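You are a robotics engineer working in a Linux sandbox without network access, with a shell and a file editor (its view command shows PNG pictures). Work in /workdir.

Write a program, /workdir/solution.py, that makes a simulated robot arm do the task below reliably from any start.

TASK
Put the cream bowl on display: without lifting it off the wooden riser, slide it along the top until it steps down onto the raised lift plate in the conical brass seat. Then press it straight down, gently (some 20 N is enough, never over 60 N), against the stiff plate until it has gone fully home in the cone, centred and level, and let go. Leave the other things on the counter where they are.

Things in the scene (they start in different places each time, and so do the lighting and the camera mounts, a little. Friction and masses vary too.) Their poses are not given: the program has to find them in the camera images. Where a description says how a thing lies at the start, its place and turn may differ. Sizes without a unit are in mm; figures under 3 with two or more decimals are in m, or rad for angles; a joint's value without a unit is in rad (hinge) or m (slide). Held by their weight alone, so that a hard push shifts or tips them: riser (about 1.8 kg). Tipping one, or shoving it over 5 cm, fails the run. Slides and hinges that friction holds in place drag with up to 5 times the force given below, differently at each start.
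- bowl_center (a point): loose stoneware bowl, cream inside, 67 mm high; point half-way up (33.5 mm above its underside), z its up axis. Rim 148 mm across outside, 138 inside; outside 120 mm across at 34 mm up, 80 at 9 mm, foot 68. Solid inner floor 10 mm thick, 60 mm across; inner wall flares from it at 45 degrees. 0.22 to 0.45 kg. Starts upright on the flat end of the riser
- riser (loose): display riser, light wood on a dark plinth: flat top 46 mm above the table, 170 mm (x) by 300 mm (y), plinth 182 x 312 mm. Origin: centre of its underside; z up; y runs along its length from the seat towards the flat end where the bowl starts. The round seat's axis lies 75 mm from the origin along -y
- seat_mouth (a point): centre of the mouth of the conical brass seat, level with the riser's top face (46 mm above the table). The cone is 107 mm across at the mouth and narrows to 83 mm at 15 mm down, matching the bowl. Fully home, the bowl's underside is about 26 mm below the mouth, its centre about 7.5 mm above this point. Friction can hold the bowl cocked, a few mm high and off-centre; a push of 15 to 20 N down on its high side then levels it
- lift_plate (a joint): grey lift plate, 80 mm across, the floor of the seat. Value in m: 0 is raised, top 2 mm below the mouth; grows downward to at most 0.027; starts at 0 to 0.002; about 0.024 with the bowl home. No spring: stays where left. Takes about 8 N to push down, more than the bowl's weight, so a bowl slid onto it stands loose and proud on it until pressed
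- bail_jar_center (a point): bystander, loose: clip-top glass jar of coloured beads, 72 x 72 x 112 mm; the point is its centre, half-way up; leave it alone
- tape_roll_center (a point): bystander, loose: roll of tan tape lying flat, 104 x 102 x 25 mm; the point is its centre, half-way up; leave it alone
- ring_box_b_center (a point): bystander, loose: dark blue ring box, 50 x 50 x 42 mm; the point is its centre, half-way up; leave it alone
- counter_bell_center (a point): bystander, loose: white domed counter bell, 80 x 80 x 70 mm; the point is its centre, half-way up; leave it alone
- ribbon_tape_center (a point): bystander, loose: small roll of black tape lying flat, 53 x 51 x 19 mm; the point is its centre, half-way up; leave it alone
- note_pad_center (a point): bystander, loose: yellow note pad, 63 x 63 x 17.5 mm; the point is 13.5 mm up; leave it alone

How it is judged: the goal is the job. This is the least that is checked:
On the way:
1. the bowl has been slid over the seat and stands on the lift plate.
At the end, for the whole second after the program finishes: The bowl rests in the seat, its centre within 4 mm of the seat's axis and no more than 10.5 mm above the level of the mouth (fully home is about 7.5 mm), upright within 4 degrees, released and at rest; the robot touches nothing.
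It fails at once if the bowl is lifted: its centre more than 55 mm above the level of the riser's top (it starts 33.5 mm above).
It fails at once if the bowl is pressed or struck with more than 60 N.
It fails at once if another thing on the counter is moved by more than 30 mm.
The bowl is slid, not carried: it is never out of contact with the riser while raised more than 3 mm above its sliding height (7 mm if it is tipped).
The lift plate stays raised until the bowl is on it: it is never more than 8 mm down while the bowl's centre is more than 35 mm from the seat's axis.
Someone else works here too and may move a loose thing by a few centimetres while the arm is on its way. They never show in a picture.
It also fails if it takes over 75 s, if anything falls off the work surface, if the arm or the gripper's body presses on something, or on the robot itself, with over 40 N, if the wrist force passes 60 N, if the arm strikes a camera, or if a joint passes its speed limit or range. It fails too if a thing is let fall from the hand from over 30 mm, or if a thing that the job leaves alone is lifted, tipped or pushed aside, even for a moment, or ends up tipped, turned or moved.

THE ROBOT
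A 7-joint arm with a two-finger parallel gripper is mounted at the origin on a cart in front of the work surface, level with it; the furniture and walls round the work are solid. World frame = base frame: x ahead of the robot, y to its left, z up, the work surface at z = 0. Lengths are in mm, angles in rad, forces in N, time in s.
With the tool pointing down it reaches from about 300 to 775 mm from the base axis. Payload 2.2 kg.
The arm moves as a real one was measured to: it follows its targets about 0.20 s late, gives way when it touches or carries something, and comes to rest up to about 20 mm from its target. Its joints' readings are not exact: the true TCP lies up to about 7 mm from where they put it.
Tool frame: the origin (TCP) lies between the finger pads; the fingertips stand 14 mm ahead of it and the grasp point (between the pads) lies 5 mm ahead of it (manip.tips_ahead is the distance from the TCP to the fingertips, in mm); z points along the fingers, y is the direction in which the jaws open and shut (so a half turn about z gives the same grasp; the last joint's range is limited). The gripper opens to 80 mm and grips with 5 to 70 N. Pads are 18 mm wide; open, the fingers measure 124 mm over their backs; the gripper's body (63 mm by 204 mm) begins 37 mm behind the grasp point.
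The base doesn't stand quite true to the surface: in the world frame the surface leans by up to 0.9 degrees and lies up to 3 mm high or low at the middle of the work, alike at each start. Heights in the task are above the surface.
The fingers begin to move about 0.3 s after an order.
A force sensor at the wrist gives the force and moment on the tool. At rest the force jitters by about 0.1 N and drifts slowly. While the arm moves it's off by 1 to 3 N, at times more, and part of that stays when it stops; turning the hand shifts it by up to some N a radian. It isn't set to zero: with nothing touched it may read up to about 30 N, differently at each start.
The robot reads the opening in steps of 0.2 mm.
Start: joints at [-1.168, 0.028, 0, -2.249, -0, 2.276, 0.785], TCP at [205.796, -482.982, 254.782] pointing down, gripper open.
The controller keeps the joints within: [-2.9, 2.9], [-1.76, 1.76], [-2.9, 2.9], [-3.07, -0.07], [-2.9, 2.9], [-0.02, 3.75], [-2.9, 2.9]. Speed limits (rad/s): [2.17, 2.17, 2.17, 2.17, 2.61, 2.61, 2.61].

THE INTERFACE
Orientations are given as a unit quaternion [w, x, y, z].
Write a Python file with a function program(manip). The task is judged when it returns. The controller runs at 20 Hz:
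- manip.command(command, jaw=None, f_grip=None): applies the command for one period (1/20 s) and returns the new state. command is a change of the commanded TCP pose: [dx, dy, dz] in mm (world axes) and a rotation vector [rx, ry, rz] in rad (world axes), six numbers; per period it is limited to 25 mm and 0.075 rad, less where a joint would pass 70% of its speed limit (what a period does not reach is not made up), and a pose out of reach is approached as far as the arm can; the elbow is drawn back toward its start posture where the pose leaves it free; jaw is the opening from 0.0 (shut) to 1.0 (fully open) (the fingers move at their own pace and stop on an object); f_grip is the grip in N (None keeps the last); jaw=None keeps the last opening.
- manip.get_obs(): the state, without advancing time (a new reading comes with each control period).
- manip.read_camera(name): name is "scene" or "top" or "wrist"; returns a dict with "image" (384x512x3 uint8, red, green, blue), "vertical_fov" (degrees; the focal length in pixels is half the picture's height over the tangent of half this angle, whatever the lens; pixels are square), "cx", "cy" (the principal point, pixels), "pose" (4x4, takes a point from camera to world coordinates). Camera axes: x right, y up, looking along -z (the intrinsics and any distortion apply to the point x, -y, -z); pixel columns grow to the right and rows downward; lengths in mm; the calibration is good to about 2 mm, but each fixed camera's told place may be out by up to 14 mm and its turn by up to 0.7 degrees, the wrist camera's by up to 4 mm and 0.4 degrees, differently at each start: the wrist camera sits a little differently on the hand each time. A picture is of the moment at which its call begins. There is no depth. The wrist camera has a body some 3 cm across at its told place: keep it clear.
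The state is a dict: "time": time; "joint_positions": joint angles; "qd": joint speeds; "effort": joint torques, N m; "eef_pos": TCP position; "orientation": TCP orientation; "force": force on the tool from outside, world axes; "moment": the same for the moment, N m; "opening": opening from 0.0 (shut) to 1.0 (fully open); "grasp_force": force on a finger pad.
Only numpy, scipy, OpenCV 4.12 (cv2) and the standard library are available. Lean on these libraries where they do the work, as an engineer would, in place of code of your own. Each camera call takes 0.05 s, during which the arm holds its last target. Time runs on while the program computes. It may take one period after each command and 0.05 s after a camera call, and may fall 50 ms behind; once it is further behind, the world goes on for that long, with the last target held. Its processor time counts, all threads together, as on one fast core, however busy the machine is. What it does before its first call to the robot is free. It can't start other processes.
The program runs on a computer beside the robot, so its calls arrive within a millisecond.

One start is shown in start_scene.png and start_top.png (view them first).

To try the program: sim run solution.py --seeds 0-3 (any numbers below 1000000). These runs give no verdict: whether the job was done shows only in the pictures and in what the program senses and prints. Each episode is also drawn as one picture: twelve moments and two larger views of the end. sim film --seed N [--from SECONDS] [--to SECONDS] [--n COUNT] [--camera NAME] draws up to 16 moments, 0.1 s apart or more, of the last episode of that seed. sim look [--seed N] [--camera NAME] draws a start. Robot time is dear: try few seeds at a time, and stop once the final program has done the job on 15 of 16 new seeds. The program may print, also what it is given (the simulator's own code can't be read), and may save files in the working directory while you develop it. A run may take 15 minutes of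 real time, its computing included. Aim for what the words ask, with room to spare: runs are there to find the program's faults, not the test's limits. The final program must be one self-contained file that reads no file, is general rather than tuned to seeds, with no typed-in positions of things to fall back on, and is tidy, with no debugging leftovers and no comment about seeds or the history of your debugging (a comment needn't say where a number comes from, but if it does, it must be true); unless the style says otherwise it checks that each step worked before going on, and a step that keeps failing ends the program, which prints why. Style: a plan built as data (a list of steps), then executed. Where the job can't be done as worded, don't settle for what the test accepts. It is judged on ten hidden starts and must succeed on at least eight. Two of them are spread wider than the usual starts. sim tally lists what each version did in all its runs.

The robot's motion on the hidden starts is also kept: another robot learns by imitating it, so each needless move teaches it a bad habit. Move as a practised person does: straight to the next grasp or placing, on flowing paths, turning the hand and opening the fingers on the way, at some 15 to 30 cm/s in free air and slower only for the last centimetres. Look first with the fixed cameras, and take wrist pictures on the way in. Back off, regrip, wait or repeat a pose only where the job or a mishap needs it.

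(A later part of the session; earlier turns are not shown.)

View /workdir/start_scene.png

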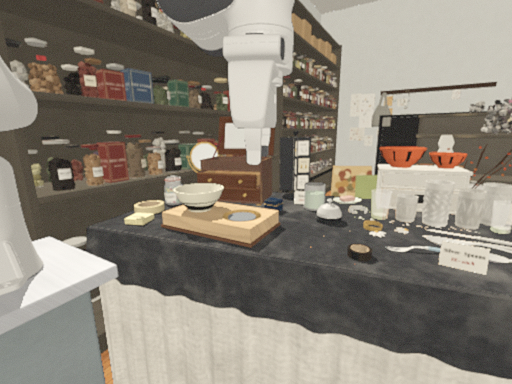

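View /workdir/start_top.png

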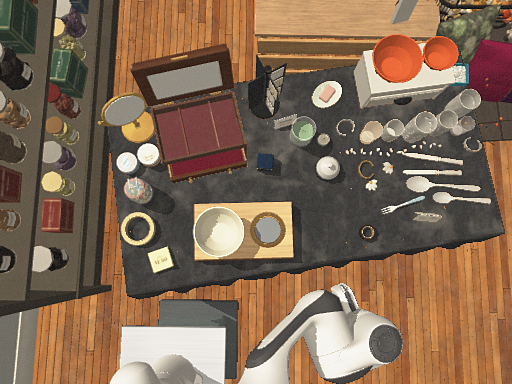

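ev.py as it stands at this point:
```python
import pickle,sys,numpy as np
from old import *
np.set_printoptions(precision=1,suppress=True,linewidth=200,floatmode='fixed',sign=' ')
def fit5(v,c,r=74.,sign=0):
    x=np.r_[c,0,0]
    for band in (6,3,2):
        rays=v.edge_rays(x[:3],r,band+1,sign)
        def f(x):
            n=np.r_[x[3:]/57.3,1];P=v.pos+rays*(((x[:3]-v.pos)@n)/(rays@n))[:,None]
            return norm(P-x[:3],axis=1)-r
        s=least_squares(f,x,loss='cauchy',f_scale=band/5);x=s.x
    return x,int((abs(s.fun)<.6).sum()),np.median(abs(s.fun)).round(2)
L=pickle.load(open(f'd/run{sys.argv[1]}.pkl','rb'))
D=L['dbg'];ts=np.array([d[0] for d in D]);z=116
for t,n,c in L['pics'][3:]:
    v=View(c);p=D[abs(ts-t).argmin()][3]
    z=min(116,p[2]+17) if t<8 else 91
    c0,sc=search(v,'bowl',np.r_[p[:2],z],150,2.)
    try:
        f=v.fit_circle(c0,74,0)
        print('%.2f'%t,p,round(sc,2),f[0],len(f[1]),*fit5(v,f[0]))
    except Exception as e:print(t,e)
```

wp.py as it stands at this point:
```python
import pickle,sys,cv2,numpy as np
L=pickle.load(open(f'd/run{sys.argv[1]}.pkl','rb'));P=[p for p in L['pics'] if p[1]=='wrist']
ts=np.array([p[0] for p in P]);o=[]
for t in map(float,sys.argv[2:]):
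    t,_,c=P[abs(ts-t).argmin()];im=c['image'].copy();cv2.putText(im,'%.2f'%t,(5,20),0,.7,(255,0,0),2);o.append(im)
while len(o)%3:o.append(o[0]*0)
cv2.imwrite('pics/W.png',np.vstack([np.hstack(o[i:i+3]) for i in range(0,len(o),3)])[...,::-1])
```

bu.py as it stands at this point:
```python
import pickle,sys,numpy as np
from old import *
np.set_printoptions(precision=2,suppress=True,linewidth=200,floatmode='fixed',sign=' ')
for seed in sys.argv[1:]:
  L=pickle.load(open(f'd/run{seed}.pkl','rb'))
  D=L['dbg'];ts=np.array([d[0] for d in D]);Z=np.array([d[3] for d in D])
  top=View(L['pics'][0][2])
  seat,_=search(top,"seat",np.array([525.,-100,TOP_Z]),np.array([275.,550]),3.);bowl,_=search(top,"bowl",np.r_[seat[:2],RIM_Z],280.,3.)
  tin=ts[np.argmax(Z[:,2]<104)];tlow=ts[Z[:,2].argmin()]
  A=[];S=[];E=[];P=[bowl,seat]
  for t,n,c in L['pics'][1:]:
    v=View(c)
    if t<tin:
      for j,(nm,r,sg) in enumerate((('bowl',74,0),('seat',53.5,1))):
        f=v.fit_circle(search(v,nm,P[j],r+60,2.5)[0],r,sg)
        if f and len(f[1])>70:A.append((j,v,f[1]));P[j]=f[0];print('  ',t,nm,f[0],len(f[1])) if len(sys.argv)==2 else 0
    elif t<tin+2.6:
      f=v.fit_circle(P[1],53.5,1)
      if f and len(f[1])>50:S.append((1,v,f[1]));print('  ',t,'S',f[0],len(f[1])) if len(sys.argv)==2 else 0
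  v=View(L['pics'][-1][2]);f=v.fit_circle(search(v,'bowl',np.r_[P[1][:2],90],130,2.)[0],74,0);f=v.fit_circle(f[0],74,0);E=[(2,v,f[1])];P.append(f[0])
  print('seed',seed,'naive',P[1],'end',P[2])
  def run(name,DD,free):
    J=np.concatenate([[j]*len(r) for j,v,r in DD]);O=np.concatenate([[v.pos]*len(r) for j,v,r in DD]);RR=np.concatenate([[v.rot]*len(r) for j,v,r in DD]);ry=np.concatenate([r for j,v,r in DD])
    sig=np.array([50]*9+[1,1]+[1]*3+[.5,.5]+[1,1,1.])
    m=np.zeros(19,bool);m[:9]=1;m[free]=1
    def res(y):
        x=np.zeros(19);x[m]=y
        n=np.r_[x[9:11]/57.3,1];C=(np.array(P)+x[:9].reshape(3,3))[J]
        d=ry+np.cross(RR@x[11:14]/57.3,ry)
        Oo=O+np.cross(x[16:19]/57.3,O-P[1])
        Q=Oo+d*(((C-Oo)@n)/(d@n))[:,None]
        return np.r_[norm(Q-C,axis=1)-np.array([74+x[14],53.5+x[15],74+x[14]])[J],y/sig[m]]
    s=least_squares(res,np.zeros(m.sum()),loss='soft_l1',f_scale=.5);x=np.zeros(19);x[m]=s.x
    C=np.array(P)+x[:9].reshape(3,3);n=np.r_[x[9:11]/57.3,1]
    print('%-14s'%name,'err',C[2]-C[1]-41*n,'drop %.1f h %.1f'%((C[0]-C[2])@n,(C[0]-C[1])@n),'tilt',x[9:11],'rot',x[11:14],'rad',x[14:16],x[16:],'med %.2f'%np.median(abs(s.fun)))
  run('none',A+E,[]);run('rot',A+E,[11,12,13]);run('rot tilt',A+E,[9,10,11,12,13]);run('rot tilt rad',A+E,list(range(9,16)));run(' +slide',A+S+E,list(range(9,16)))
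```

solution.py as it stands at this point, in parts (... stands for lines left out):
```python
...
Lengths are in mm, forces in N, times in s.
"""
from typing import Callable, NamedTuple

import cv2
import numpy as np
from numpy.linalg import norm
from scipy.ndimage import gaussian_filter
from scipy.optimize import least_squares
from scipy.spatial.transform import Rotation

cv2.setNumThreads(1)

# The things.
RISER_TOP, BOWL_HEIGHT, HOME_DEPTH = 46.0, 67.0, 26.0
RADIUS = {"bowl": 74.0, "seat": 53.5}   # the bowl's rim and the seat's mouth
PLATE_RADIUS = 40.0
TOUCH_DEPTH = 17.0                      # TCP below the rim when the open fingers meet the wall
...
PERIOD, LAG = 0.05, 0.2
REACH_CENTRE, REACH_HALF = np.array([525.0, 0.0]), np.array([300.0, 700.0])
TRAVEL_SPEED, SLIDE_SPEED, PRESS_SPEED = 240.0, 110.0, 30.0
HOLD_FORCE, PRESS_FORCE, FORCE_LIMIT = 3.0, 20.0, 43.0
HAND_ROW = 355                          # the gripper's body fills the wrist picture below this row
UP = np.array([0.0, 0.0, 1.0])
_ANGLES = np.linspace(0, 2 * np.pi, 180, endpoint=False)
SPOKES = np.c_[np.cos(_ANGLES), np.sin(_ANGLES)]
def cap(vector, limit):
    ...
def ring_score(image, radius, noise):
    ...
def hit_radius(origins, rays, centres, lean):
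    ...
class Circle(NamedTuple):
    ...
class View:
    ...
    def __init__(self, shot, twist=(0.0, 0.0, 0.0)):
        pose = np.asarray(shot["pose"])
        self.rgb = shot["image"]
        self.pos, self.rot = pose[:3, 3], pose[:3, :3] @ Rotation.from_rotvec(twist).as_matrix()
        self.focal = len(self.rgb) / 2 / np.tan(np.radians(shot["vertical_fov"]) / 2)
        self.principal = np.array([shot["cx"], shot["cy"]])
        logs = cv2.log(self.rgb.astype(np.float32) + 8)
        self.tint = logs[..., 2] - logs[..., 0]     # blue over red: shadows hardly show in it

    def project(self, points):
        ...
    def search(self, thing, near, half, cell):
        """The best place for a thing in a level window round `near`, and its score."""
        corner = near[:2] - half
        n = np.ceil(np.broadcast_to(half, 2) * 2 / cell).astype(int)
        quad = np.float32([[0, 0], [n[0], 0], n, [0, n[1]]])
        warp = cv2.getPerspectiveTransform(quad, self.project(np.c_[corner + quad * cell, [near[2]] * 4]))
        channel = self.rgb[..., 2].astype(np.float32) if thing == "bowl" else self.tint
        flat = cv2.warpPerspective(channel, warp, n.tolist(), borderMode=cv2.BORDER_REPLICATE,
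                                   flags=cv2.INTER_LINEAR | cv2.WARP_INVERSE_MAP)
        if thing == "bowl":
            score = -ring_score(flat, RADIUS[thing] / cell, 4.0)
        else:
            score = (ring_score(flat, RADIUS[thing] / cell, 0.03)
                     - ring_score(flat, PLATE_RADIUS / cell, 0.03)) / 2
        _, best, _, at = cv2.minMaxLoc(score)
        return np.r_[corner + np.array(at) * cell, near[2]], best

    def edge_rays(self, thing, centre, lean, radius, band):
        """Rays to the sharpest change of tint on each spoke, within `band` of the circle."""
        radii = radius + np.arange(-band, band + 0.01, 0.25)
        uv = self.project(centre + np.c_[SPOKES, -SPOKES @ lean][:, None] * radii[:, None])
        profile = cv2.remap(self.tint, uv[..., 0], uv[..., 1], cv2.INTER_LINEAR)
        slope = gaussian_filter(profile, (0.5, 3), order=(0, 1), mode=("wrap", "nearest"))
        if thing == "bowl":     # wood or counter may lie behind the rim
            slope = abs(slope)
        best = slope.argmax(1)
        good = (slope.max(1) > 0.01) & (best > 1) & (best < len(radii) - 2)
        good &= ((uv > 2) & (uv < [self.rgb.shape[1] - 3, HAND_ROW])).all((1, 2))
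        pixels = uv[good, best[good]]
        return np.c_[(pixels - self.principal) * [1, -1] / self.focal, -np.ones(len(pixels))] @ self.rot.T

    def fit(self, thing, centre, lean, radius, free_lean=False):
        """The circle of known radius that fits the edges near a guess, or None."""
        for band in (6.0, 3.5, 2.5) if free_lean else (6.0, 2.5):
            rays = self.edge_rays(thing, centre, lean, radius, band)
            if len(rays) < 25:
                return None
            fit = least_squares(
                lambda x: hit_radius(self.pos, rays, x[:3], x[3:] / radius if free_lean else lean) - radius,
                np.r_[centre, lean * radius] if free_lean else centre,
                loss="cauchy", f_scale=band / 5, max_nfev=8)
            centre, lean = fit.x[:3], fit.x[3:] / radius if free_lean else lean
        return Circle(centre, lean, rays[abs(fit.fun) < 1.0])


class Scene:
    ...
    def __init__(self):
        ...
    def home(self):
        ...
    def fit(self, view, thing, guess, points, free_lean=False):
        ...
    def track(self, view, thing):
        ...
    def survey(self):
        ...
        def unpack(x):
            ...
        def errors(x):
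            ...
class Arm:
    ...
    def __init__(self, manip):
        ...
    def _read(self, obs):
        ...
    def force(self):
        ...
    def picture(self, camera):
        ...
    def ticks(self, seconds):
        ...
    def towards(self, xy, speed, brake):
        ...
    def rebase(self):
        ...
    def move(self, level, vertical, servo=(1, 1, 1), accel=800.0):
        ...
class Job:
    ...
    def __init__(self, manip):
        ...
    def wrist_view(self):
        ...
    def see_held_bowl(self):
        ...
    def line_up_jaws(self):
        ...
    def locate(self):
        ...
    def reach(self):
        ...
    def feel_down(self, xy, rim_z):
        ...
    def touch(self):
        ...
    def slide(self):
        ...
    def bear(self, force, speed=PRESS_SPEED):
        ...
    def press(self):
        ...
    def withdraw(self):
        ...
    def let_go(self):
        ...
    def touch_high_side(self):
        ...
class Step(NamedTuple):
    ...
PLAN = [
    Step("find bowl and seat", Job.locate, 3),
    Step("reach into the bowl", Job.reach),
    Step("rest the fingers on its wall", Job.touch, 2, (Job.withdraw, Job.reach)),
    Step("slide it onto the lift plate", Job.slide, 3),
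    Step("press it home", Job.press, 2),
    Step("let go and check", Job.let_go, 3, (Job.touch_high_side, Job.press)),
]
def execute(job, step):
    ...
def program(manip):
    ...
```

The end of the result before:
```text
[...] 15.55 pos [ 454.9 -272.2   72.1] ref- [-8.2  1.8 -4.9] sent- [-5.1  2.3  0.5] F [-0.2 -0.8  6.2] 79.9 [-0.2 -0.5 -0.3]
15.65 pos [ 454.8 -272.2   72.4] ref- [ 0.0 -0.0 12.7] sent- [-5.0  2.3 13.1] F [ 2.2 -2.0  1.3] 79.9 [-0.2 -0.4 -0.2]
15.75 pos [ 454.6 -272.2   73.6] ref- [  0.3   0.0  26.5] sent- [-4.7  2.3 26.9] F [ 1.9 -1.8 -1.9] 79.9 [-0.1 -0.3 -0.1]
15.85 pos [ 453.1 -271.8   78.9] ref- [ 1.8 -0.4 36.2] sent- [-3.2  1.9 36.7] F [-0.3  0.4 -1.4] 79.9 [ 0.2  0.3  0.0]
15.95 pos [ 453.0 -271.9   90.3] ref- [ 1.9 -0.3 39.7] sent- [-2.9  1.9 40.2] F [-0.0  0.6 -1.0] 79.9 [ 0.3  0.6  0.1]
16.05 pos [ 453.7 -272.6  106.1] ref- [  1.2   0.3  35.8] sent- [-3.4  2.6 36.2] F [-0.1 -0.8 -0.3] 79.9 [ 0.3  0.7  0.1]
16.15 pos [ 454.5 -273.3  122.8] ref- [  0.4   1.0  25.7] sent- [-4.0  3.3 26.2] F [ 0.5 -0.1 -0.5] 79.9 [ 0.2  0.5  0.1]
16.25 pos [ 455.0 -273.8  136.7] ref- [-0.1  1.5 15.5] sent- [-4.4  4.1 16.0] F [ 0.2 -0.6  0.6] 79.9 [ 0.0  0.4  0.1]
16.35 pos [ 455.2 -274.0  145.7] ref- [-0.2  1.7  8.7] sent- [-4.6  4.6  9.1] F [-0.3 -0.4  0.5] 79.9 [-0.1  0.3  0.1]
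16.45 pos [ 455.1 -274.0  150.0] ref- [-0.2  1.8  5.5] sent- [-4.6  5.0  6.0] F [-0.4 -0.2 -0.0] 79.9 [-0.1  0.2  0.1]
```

```bash
cd /workdir; cat > ev.py <<'E'
import pickle,sys,numpy as np
from solution import *
np.set_printoptions(precision=1,suppress=True,linewidth=200,floatmode='fixed',sign=' ')
for seed in sys.argv[1:]:
    L=pickle.load(open(f'd/run{seed}.pkl','rb'))
    D=L['dbg'];ts=np.array([d[0] for d in D]);Z=np.array([d[3] for d in D])
    top=View(L['pics'][0][2]);S=Scene()
    seat,_=top.search("seat",np.r_[REACH_CENTRE,46],REACH_HALF,3.);bowl,_=top.search("bowl",seat+67*UP,280.,3.)
    S.place=dict(bowl=bowl,seat=seat);tin=ts[np.argmax(Z[:,2]<106)]
    for t,n,c in L['pics'][1:]:
        if t<tin:v=View(c);S.track(v,'seat');S.track(v,'bowl')
    S.survey();print('seed',seed,S.place,np.degrees(S.lean),np.degrees(S.twist),S.radius)
    for t,n,c in L['pics'][1:]:
        v=View(c,S.twist);p=np.array([np.interp(t,ts,Z[:,k]) for k in range(3)])
        g=S.place['bowl'] if t<tin else S.home if p[2]>125 else p+[0,2,16]
        f=v.fit('bowl',g,S.lean,S.radius['bowl'])
        if f is None:continue
        f5=v.fit('bowl',f.centre,S.lean,S.radius['bowl'],True)
        if f5 is None:continue
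        e=hit_radius(v.pos,f5.rays,f5.centre,f5.lean)-S.radius['bowl']
        o=S.place['bowl'] if t<tin else S.home if p[2]>125 else p
        print('%.2f'%t,p,f.centre-o,len(f.rays),'|',f5.centre-o,np.degrees(f5.lean-S.lean),len(f5.rays),'%.2f'%np.median(abs(e)))
E
python3 ev.py 0 1 2 3; python3 wp.py 1 0.9 1.15 1.35 1.55 1.75 2.2 3.2 5 9.3
```

View /workdir/pics/W.png

```text
seed 0 {'bowl': array([ 486.5, -110.8,  113.6]), 'seat': array([ 458.2, -272.6,   45.1])} [ 1.0 -0.7] [-0.2  1.0 -1.0] {'bowl': np.float64(75.47919331451246), 'seat': np.float64(54.88284764981294)}
1.40 [ 370.8 -271.8  258.2] [ 0.9  1.1 -2.5] 47 | [ 1.0  0.9  7.4] [ -5.9 -14.7] 40 0.28
1.60 [ 395.2 -234.9  258.0] [ 0.5 -0.6  1.6] 85 | [-1.6 -0.9 -0.8] [ 4.8  2.3] 71 0.22
1.80 [ 418.8 -195.5  256.6] [ 0.1 -0.1  0.4] 170 | [ 0.6 -0.6  1.7] [ 1.3  1.0] 173 0.19
2.00 [ 443.3 -153.5  244.3] [ 0.0 -0.1 -0.0] 176 | [ 1.1  0.0  0.1] [ 2.3  0.7] 176 0.16
2.20 [ 464.5 -121.1  223.6] [-0.2 -0.2 -0.3] 166 | [ 1.1 -0.3 -1.5] [ 3.1 -0.4] 173 0.21
2.40 [ 475.6 -110.5  199.7] [-0.4 -0.1 -0.5] 168 | [ 0.6 -0.8 -1.9] [ 2.4 -1.6] 169 0.15
2.60 [ 480.5 -110.5  172.9] [-0.5 -0.1 -0.3] 161 | [ 0.4 -0.5 -1.5] [ 1.8 -1.1] 161 0.15
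2.80 [ 482.5 -111.8  142.6] [-0.1  0.2 -0.2] 110 | [ 0.2 -0.4 -0.9] [ 1.1 -0.9] 117 0.07
3.00 [ 483.9 -112.3  117.8] [ 0.1 -0.1 -1.0] 72 | [ 0.2 -0.4 -0.4] [ 1.1 -1.0] 72 0.02
3.65 [ 489.1 -113.5   97.1] [-2.6  2.5 15.6] 55 | [-2.6  2.2 16.6] [ 0.6 -1.1] 57 0.06
3.95 [ 489.0 -119.5   97.3] [-2.4  2.5 15.5] 56 | [-2.5  2.5 15.2] [-0.6  0.2] 54 0.12
4.25 [ 483.7 -150.6   97.0] [-2.2  2.7 15.7] 52 | [-2.6  2.0 21.2] [ 0.4 -4.6] 51 0.06
4.55 [ 477.8 -187.4   96.7] [-2.0  2.7 15.7] 50 | [-2.9  1.3 25.4] [-0.1 -8.2] 50 0.12
4.85 [ 472.7 -221.6   96.5] [-1.9  3.8 21.2] 41 | [-1.3  3.0 23.5] [ 5.1 -2.8] 44 0.28
5.15 [ 466.2 -254.2   95.9] [-0.5  3.9 15.8] 50 | [-2.3  1.6 27.7] [ -1.2 -10.4] 49 0.10
5.45 [ 461.9 -276.0   94.9] [  0.6   4.8  15.0] 48 | [-2.1  0.7 32.5] [ -0.5 -14.6] 32 0.12
5.75 [ 461.7 -277.6   94.9] [  0.8   4.6  14.3] 47 | [-2.0  0.9 31.9] [ -1.6 -14.7] 33 0.13
6.05 [ 461.5 -277.7   94.9] [  0.7   4.6  14.5] 48 | [-2.0  0.9 32.8] [ -1.0 -14.9] 31 0.13
6.35 [ 461.3 -277.8   94.9] [  0.9   5.0  15.1] 45 | [-3.2 -2.8 40.5] [ -0.4 -23.6] 45 0.08
6.65 [ 460.8 -277.8   95.1] [  1.1   5.2  15.6] 43 | [-3.4 -2.3 42.5] [ -1.7 -24.3] 44 0.11
6.95 [ 460.6 -277.7   95.1] [  1.4   4.4  14.4] 43 | [-1.5  1.1 31.3] [ -1.7 -14.1] 38 0.12
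7.25 [ 460.4 -277.7   95.1] [  1.7   3.3  12.7] 54 | [-0.7  0.1 28.2] [ -1.3 -13.5] 53 0.14
7.55 [ 459.0 -277.0   95.0] [  2.8   2.3  12.6] 53 | [ 0.4 -0.5 25.2] [ -1.8 -11.5] 53 0.12
7.85 [ 458.2 -276.7   95.1] [  3.1   2.3  13.1] 52 | [ 0.7 -0.3 24.5] [ -2.3 -10.6] 52 0.11
8.15 [ 457.7 -276.5   95.1] [  3.3   2.2  13.1] 56 | [  1.0   0.4  23.0] [-3.0 -8.8] 54 0.09
8.40 [ 456.5 -276.2   95.0] [  3.6   2.5  13.4] 52 | [  0.9   0.2  26.7] [ -3.1 -11.4] 53 0.10
12.15 [ 454.9 -273.6  149.3] [-1.0  1.9  1.0] 128 | [-0.3  0.2 -0.6] [ 1.5 -3.3] 168 0.08
16.50 [ 455.0 -274.0  150.9] [-1.1  1.4  0.8] 161 | [-0.2  0.7 -0.7] [ 1.9 -1.7] 169 0.10
seed 1 {'bowl': array([ 526.8, -262.4,  115.6]), 'seat': array([ 559.5, -385.0,   45.6])} [ 1.1 -0.3] [ 0.1  0.5 -0.5] {'bowl': np.float64(73.40316711042047), 'seat': np.float64(55.37349876254775)}
1.15 [ 369.7 -358.5  255.4] [-0.1 -0.7  0.1] 63 | [ 0.2 -0.2  2.6] [-2.7 -2.4] 65 0.15
1.35 [ 402.2 -325.3  257.2] [-0.1  0.2  0.3] 90 | [-0.1  1.0 -2.9] [ 1.3 -1.7] 94 0.22
1.55 [ 436.8 -292.6  253.4] [-0.0  0.2 -1.8] 124 | [ 0.5  0.5  0.1] [ 1.6  1.8] 114 0.27
1.75 [ 474.6 -270.1  238.6] [-0.7 -0.3 -0.5] 142 | [ 2.2  2.3  1.0] [ 5.1  5.8] 151 0.14
1.95 [ 506.0 -257.5  214.1] [ 0.2  0.3  0.5] 151 | [ 0.4 -2.2 -0.2] [ 0.9 -4.1] 174 0.19
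2.15 [ 519.0 -256.9  189.3] [ 0.2  0.0  0.4] 153 | [ 0.4 -1.3 -0.7] [ 1.1 -2.2] 166 0.18
2.35 [ 523.1 -260.9  163.1] [ 0.2  0.2 -0.2] 150 | [ 0.4 -0.6 -0.9] [ 0.8 -1.3] 160 0.24
2.55 [ 524.5 -262.2  133.5] [ 0.3  0.4 -0.6] 102 | [ 0.4 -0.9 -1.4] [-0.3 -2.2] 111 0.08
3.50 [ 528.2 -265.6   96.9] [-0.7  3.3 15.8] 60 | [-0.8  2.9 16.5] [-0.5 -1.2] 59 0.01
3.80 [ 529.8 -272.0   97.1] [-0.6  3.3 15.8] 60 | [-0.8  3.0 16.3] [-0.9 -1.0] 59 0.02
4.10 [ 538.2 -302.3   97.0] [-0.6  3.3 16.0] 58 | [-0.7  2.8 17.2] [ 0.0 -1.7] 58 0.03
4.40 [ 546.9 -337.6   96.8] [-0.7  3.4 17.0] 56 | [ 1.2  2.7  4.2] [-15.3   5.9] 46 0.30
4.70 [ 555.5 -371.0   95.8] [-0.8  3.3 13.9] 58 | [-1.0  2.8 15.0] [-0.4 -1.7] 57 0.01
4.95 [ 561.7 -389.1   94.3] [  0.0   3.8  14.1] 45 | [ 5.1  5.0 -1.1] [-17.8  11.7] 15 0.46
9.25 [ 557.4 -384.6  145.5] [-2.0  0.1  2.9] 152 | [-1.6  0.3  2.0] [ 1.3 -0.1] 165 0.20
seed 2 {'bowl': array([ 519.1, -268.9,  114.8]), 'seat': array([ 517.7, -396.5,   47.2])} [-0.6 -0.2] [ 0.4  1.5 -0.0] {'bowl': np.float64(73.1791348794043), 'seat': np.float64(53.779557327467764)}
0.95 [ 341.7 -395.0  254.1] [ 2.2  1.8 -3.1] 40 | [ 1.7  2.3  2.0] [ -0.2 -17.4] 26 0.36
1.15 [ 374.5 -365.3  255.1] [ 1.2  1.8 -4.0] 73 | [ 1.4  3.6 -8.3] [ 2.2 -0.9] 74 0.23
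1.35 [ 410.0 -335.7  258.8] [-0.2  0.4 -0.9] 103 | [ 0.4  1.3 -5.0] [-0.7 -2.4] 111 0.26
1.55 [ 445.1 -305.3  247.8] [-0.8 -0.2 -0.9] 125 | [-0.5  0.1  0.2] [ 0.3  1.4] 124 0.19
1.75 [ 479.7 -281.1  225.5] [ 0.1 -0.1  0.4] 138 | [ 0.7  0.5 -0.3] [ 1.7  2.3] 151 0.19
1.95 [ 504.1 -268.1  200.9] [ 0.2 -0.1  0.3] 145 | [-0.6 -0.5  2.0] [-2.6 -1.0] 177 0.21
2.15 [ 513.3 -268.3  178.8] [ 0.4  0.1  0.1] 134 | [-0.4 -0.4  1.3] [-2.1 -0.9] 169 0.22
2.35 [ 515.1 -271.7  150.7] [ 0.3  0.2  0.0] 137 | [-0.3 -0.4  0.5] [-1.4 -0.9] 145 0.24
2.55 [ 516.0 -271.9  122.0] [-0.1  0.0  0.0] 82 | [-0.4 -0.6 -0.3] [-0.8 -1.1] 81 0.16
3.40 [ 520.2 -272.3   97.3] [-2.0  2.0 15.8] 59 | [-2.1  1.8 16.6] [ 0.2 -0.9] 59 0.02
3.70 [ 519.8 -280.0   97.3] [-1.9  2.0 16.0] 60 | [-1.9  1.9 17.2] [ 1.3 -1.0] 60 0.01
4.00 [ 520.1 -311.0   97.2] [-1.9  2.0 16.0] 58 | [-1.8  2.0 16.0] [ 0.1  0.1] 59 0.01
4.30 [ 518.6 -348.5   97.0] [-1.8  2.1 16.2] 57 | [-1.7  2.1 17.4] [ 1.9 -0.6] 59 0.03
4.60 [ 518.3 -382.1   95.8] [-1.8  2.5 13.9] 58 | [-2.0  1.9 16.5] [ 0.7 -2.6] 57 0.03
4.85 [ 519.9 -399.6   95.5] [-1.8  2.3 13.7] 57 | [-2.1  1.3 17.6] [ 1.2 -4.0] 58 0.04
8.30 [ 517.2 -400.3  148.0] [-1.6 -2.2  1.4] 148 | [-2.1 -3.1  1.7] [-1.4 -1.5] 168 0.12
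seed 3 {'bowl': array([ 509.6, -317.6,  114.8]), 'seat': array([ 535.0, -435.7,   47.0])} [ 0.4 -0.8] [ 0.4  0.5 -0.2] {'bowl': np.float64(73.92184139917003), 'seat': np.float64(54.71838369000197)}
1.00 [ 352.7 -398.4  258.5] [-0.5 -1.7  3.9] 76 | [-0.2 -0.4  0.4] [ 1.7 -0.6] 77 0.09
1.20 [ 392.6 -375.6  258.7] [ 0.1 -0.0  0.2] 107 | [ 0.3 -1.3  3.3] [ 2.1  1.4] 101 0.16
1.40 [ 432.8 -351.3  250.1] [-0.1 -0.2  0.2] 124 | [ 1.2 -0.1  1.3] [ 2.6  1.0] 132 0.23
1.60 [ 469.6 -327.8  232.0] [-0.0  0.1 -0.1] 159 | [ 1.8 -0.5 -1.8] [ 4.2 -2.1] 167 0.23
1.80 [ 496.7 -314.1  208.0] [-0.1 -0.0 -0.3] 165 | [-0.2 -1.2 -0.0] [-0.5 -1.8] 169 0.26
2.00 [ 506.0 -313.7  183.0] [-0.1 -0.0  0.1] 152 | [-0.1 -0.8 -0.1] [-0.3 -1.5] 161 0.25
2.20 [ 507.4 -317.3  153.7] [ 0.0  0.1 -0.2] 129 | [ 0.1 -0.5 -0.4] [-0.2 -1.1] 139 0.23
2.40 [ 508.2 -318.1  125.0] [ 0.1  0.1  0.0] 84 | [ 0.1  0.3  0.1] [ 0.0  0.3] 84 0.19
3.35 [ 511.3 -319.8   97.0] [-1.1  1.1 17.7] 57 | [-1.2  1.1 16.8] [-1.8 -0.0] 56 0.02
3.65 [ 512.3 -327.6   97.0] [-1.1  1.1 18.0] 56 | [-1.2  1.3 15.8] [-2.4  1.1] 57 0.02
3.95 [ 518.9 -358.6   96.7] [-1.1  1.1 18.3] 55 | [-1.3  1.2 16.8] [-2.5  0.3] 54 0.07
4.25 [ 525.6 -393.6   96.3] [-1.1  1.2 18.0] 54 | [-1.1  1.4 16.3] [-1.9  0.8] 54 0.02
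4.55 [ 532.9 -425.9   94.9] [-1.1  2.0 16.4] 54 | [-1.1  1.5 18.6] [ 1.5 -1.7] 55 0.09
4.70 [ 536.6 -436.8   94.8] [-1.1  1.9 16.4] 54 | [  3.2   3.2  11.4] [-5.9 12.5] 21 0.34
8.95 [ 532.6 -433.8  147.3] [-2.8  0.5  1.2] 163 | [-2.7 -0.3  1.1] [ 0.0 -1.3] 162 0.25
14.00 [ 531.1 -434.2  144.5] [-2.8  0.6  1.3] 157 | [-2.6 -0.2  1.1] [ 0.1 -1.5] 165 0.22
19.15 [ 531.8 -433.8  142.7] [-2.8  0.7  1.1] 157 | [-2.6 -0.2  1.0] [-0.0 -1.4] 163 0.23
```

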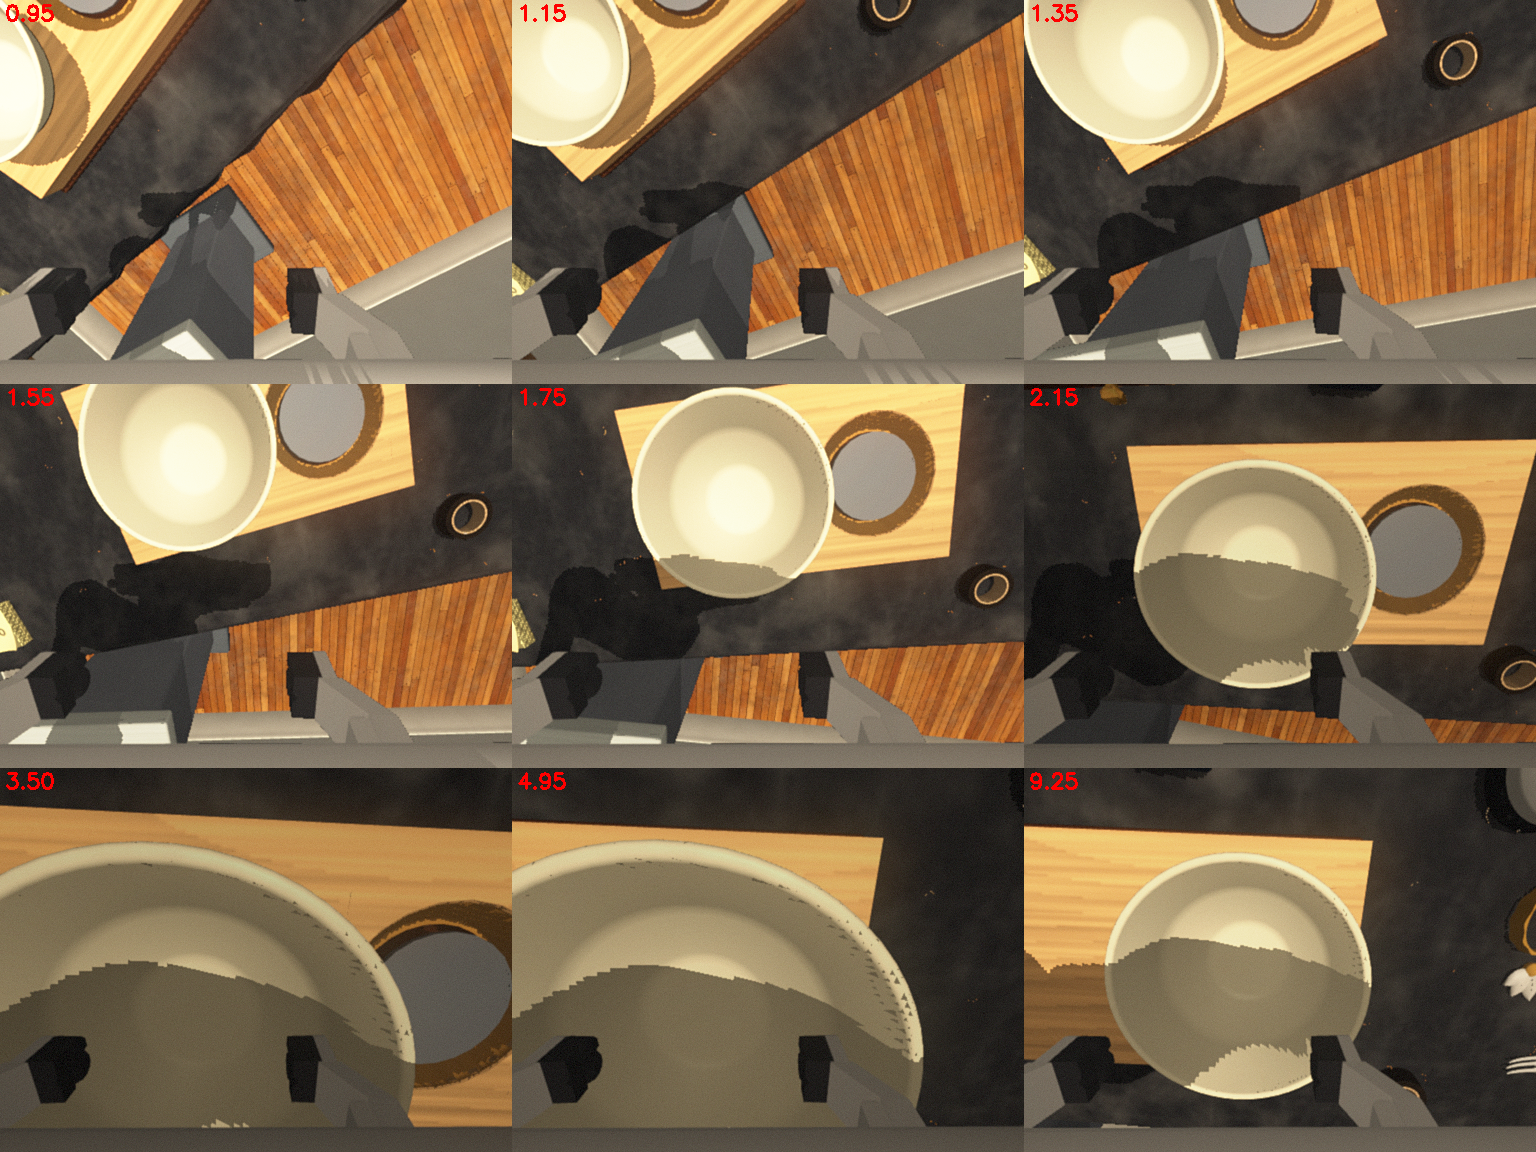

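```bash
cd /workdir; python3 - <<'E'
s=open('solution.py').read()
a=s.index("    def edge_rays");b=s.index("    def fit(self, thing, centre")
s=s[:a]+'''    def edge_rays(self, thing, centre, lean, radius, band):
        """Rays to the edge on each spoke, within `band` of the circle.

        Tint tells the edge from a shadow; plain colour, which blurs evenly, then places it.
        """
        step = 0.25
        radii = radius + np.arange(-band - 1, band + 1.01, step)
        uv = self.project(centre + np.c_[SPOKES, -SPOKES @ lean][:, None] * radii[:, None])
        tint, colour = (gaussian_filter1d(cv2.remap(image, uv, None, cv2.INTER_LINEAR), 2.5, axis=1, order=1, mode="nearest")
                        for image in (self.tint, self.rgb))
        if thing == "bowl":     # wood or counter may lie behind the rim
            tint = abs(tint)
        rough = tint[:, 4:-4].argmax(1) + 4
        window = abs(np.arange(len(radii)) - rough[:, None]) <= 4
        best = (norm(colour, axis=2) * window).argmax(1)
        good = (tint.max(1) > 0.012) & (rough > 5) & (rough < len(radii) - 6)
        good &= ((uv > 2) & (uv < [self.rgb.shape[1] - 3, HAND_ROW])).all((1, 2))
        pixels = uv[good, best[good]]
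        return np.c_[(pixels - self.principal) * [1, -1] / self.focal, -np.ones(len(pixels))] @ self.rot.T

'''+s[b:]
s=s.replace("import gaussian_filter","import gaussian_filter1d").replace('self.rgb = shot["image"]','self.rgb = shot["image"].astype(np.float32)').replace("self.rgb.astype(np.float32) + 8","self.rgb + 8").replace("self.rgb[..., 2].astype(np.float32)","self.rgb[..., 2]")
open('solution.py','w').write(s)
E
cat > bu.py <<'E'
import pickle,sys,numpy as np
from solution import *
np.set_printoptions(precision=2,suppress=True,linewidth=220,floatmode='fixed',sign=' ')
for seed in sys.argv[1:]:
  L=pickle.load(open(f'd/run{seed}.pkl','rb'))
  D=L['dbg'];ts=np.array([d[0] for d in D]);Z=np.array([d[3] for d in D])
  top=View(L['pics'][0][2]);S=Scene()
  seat,_=top.search("seat",np.r_[REACH_CENTRE,46],REACH_HALF,3.);bowl,_=top.search("bowl",seat+67*UP,280.,3.)
  S.place=dict(bowl=bowl,seat=seat);tin=ts[np.argmax(Z[:,2]<106)]
  for t,n,c in L['pics'][1:]:
      if t<tin:v=View(c);S.track(v,'seat');S.track(v,'bowl')
  A=[(j,v,r[::2]) for j,k in enumerate(('bowl','seat')) for v,r in S.sightings[k]]
  v=View(L['pics'][-1][2]);f=v.fit('bowl',v.search('bowl',S.home,110,2.)[0],np.zeros(2),74,True)
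  P=np.array([S.place['bowl'],S.place['seat'],f.centre]);DD=A+[(2,v,f.rays)]
  J=np.concatenate([[j]*len(r) for j,v,r in DD]);O=np.concatenate([[v.pos]*len(r) for j,v,r in DD]);RR=np.concatenate([[v.rot]*len(r) for j,v,r in DD]);ry=np.concatenate([r for j,v,r in DD])
  cam=np.einsum('nji,nj->ni',RR,ry)
  print('seed',seed)
  def run(name,free):
    sig=np.array([50]*9+[1,1]+[1]*3+[1,1]+[9,9]+[3,2,2]+[2,2,2.]+[2,2])
    m=np.zeros(len(sig),bool);m[:18]=1;m[free]=1
    def res(y):
        x=np.zeros(len(sig));x[m]=y
        n=np.c_[(x[9:11]+(J==2)[:,None]*x[16:18])/57.3,np.ones(len(J))];C=(P+x[:9].reshape(3,3))[J]
        c=cam.copy();c[:,:2]*=1+x[19]/100+x[20]/100*(c[:,:2]**2).sum(1,keepdims=True)
        c=c+np.cross(x[11:14]/57.3,c);d=np.einsum('nij,nj->ni',RR,c)
        Oo=O+RR@x[21:24]
        Q=Oo+d*(((C-Oo)*n).sum(1)/(d*n).sum(1))[:,None]-C
        r=norm(Q,axis=1);ta=(d*Q).sum(1)/r/d[:,2]
        return np.r_[r-np.array([74+x[14],53.5+x[15],74+x[14]])[J]-(J!=1)*x[18]*(np.sqrt(1+ta**2)-1),y/sig[m]]
    s=least_squares(res,np.zeros(m.sum()),loss='soft_l1',f_scale=.3);x=np.zeros(len(sig));x[m]=s.x
    C=P+x[:9].reshape(3,3);n=np.r_[x[9:11]/57.3,1]
    print('%-8s'%name,'err',C[2]-C[1]-41*n,'drop %.1f h %.1f'%((C[0]-C[2])@n,(C[0]-C[1])@n),'endtilt',x[16:18],'lean',x[9:11],'rot',x[11:14],'rad',x[14:16],x[18:24],'cost %.1f'%s.cost)
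  run('base',[]);run('tube',[18]);run('tube f',[18,19]);run('tube k',[18,20]);run('all',[18,19,20]);run('all+t',[18,19,20,21,22,23])
E
python3 bu.py 0 1 2 3
```

```text
seed 0
base     err [-0.41  0.33 -0.16] drop 25.6 h 66.4 endtilt [ 1.47 -1.33] lean [ 1.08 -0.90] rot [-0.08  1.02 -0.99] rad [ 0.58  1.69] [ 0.00  0.00  0.00  0.00  0.00  0.00] cost 68.1
tube     err [-0.38  0.30 -0.57] drop 25.9 h 66.3 endtilt [ 1.36 -1.35] lean [ 1.03 -0.77] rot [-0.08  1.00 -1.00] rad [ 0.60  1.69] [ 1.28  0.00  0.00  0.00  0.00  0.00] cost 67.8
tube f   err [-0.03  0.08  0.18] drop 25.3 h 66.5 endtilt [ 1.47 -1.19] lean [ 0.62 -0.90] rot [ 0.11  1.08 -0.97] rad [ 0.46  1.64] [ 1.67 -1.03  0.00  0.00  0.00  0.00] cost 64.8
tube k   err [-0.38  0.30 -0.44] drop 25.8 h 66.4 endtilt [ 1.37 -1.33] lean [ 1.04 -0.81] rot [-0.08  1.00 -0.99] rad [ 0.59  1.68] [ 1.07  0.00 -0.08  0.00  0.00  0.00] cost 67.8
all      err [-0.02  0.07  0.12] drop 25.4 h 66.5 endtilt [ 1.46 -1.20] lean [ 0.62 -0.89] rot [ 0.11  1.08 -0.97] rad [ 0.46  1.64] [ 1.76 -1.03  0.03  0.00  0.00  0.00] cost 64.8
all+t    err [-0.06  0.16  0.17] drop 25.3 h 66.5 endtilt [ 1.46 -1.20] lean [ 0.64 -0.90] rot [ 0.10  1.07 -0.96] rad [ 0.49  1.66] [ 1.73 -0.96  0.03  0.17  1.03  1.33] cost 64.7
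seed 1
base     err [-1.94  0.70 -0.25] drop 25.0 h 65.7 endtilt [ 1.12 -0.11] lean [ 0.90 -0.63] rot [ 0.22  0.38 -0.57] rad [-0.62  1.67] [ 0.00  0.00  0.00  0.00  0.00  0.00] cost 45.4
tube     err [-1.90  0.73  0.77] drop 24.2 h 66.0 endtilt [ 1.26  0.05] lean [ 1.19 -0.92] rot [ 0.19  0.50 -0.59] rad [-0.79  1.62] [-2.59  0.00  0.00  0.00  0.00  0.00] cost 44.4
tube f   err [-1.39  0.05  0.66] drop 23.9 h 65.6 endtilt [ 1.14  0.11] lean [ 0.65 -1.16] rot [ 0.50  0.65 -0.55] rad [-0.94  1.38] [-0.63 -1.67  0.00  0.00  0.00  0.00] cost 42.0
tube k   err [-1.90  0.73  0.75] drop 24.2 h 66.0 endtilt [ 1.26  0.05] lean [ 1.18 -0.92] rot [ 0.19  0.50 -0.59] rad [-0.79  1.62] [-2.56  0.00  0.02  0.00  0.00  0.00] cost 44.4
all      err [-1.44 -0.04  1.03] drop 23.8 h 65.8 endtilt [ 1.07  0.14] lean [ 0.75 -1.19] rot [ 0.54  0.66 -0.53] rad [-0.95  1.33] [-1.12 -1.78 -0.39  0.00  0.00  0.00] cost 41.9
all+t    err [-2.27  0.22  0.60] drop 23.5 h 65.1 endtilt [ 1.02  0.11] lean [ 0.85 -1.27] rot [ 0.39  0.73 -0.25] rad [-0.54  1.53] [ 0.13 -1.13 -0.23  1.07  3.17  0.25] cost 41.4
seed 2
base     err [-1.67 -3.21  2.76] drop 23.3 h 67.1 endtilt [ 4.42 -0.50] lean [-1.09  0.20] rot [ 0.57  1.31  0.15] rad [-1.20  0.51] [ 0.00  0.00  0.00  0.00  0.00  0.00] cost 67.5
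tube     err [-1.75 -3.18  4.06] drop 22.4 h 67.5 endtilt [ 5.10 -0.41] lean [-1.10 -0.25] rot [ 0.61  1.38  0.22] rad [-1.31  0.47] [-4.87  0.00  0.00  0.00  0.00  0.00] cost 62.9
tube f   err [-1.53 -3.43  4.44] drop 22.5 h 68.1 endtilt [ 5.09 -0.45] lean [-1.39 -0.16] rot [ 0.78  1.40  0.24] rad [-1.32  0.42] [-4.56 -1.17  0.00  0.00  0.00  0.00] cost 60.9
tube k   err [-1.62 -2.94  3.33] drop 22.7 h 67.1 endtilt [ 5.26 -0.44] lean [-1.37 -0.15] rot [ 0.58  1.31  0.19] rad [-1.26  0.58] [-3.87  0.00  0.82  0.00  0.00  0.00] cost 61.1
all      err [-1.46 -3.27  3.64] drop 23.0 h 67.7 endtilt [ 5.22 -0.53] lean [-1.65 -0.04] rot [ 0.76  1.34  0.22] rad [-1.28  0.51] [-3.47 -1.23  0.89  0.00  0.00  0.00] cost 58.5
all+t    err [-1.44 -3.04  3.68] drop 22.8 h 67.6 endtilt [ 5.15 -0.53] lean [-1.54 -0.08] rot [ 0.67  1.39  0.20] rad [-1.15  0.62] [-3.01 -0.87  0.89  0.80  1.05 -0.21] cost 58.3
seed 3
base     err [-2.51 -1.17  0.60] drop 24.5 h 66.1 endtilt [-0.16 -2.34] lean [ 0.24 -0.59] rot [ 0.42  0.56 -0.05] rad [-0.48  1.41] [ 0.00  0.00  0.00  0.00  0.00  0.00] cost 56.7
tube     err [-2.49 -1.12  1.31] drop 24.0 h 66.3 endtilt [ 0.05 -2.16] lean [ 0.36 -0.83] rot [ 0.42  0.60 -0.05] rad [-0.62  1.38] [-2.25  0.00  0.00  0.00  0.00  0.00] cost 56.2
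tube f   err [-2.27 -1.73  1.60] drop 24.0 h 66.6 endtilt [ 0.01 -2.23] lean [-0.02 -0.92] rot [ 0.64  0.72  0.07] rad [-0.80  1.20] [-1.27 -1.25  0.00  0.00  0.00  0.00] cost 54.6
tube k   err [-2.60 -1.23  1.74] drop 23.9 h 66.6 endtilt [ 0.03 -2.14] lean [ 0.51 -0.86] rot [ 0.44  0.62 -0.02] rad [-0.63  1.34] [-3.18  0.00 -0.35  0.00  0.00  0.00] cost 56.0
all      err [-2.37 -1.84  2.00] drop 23.8 h 66.8 endtilt [-0.02 -2.20] lean [ 0.11 -0.96] rot [ 0.66  0.74  0.09] rad [-0.82  1.15] [-2.11 -1.27 -0.35  0.00  0.00  0.00] cost 54.5
all+t    err [-2.70 -2.53  1.71] drop 24.0 h 66.8 endtilt [ 0.02 -2.19] lean [ 0.04 -0.90] rot [ 0.65  0.58  0.33] rad [-1.18  0.88] [-2.06 -1.84 -0.30 -2.56  0.17  0.07] cost 54.3
```

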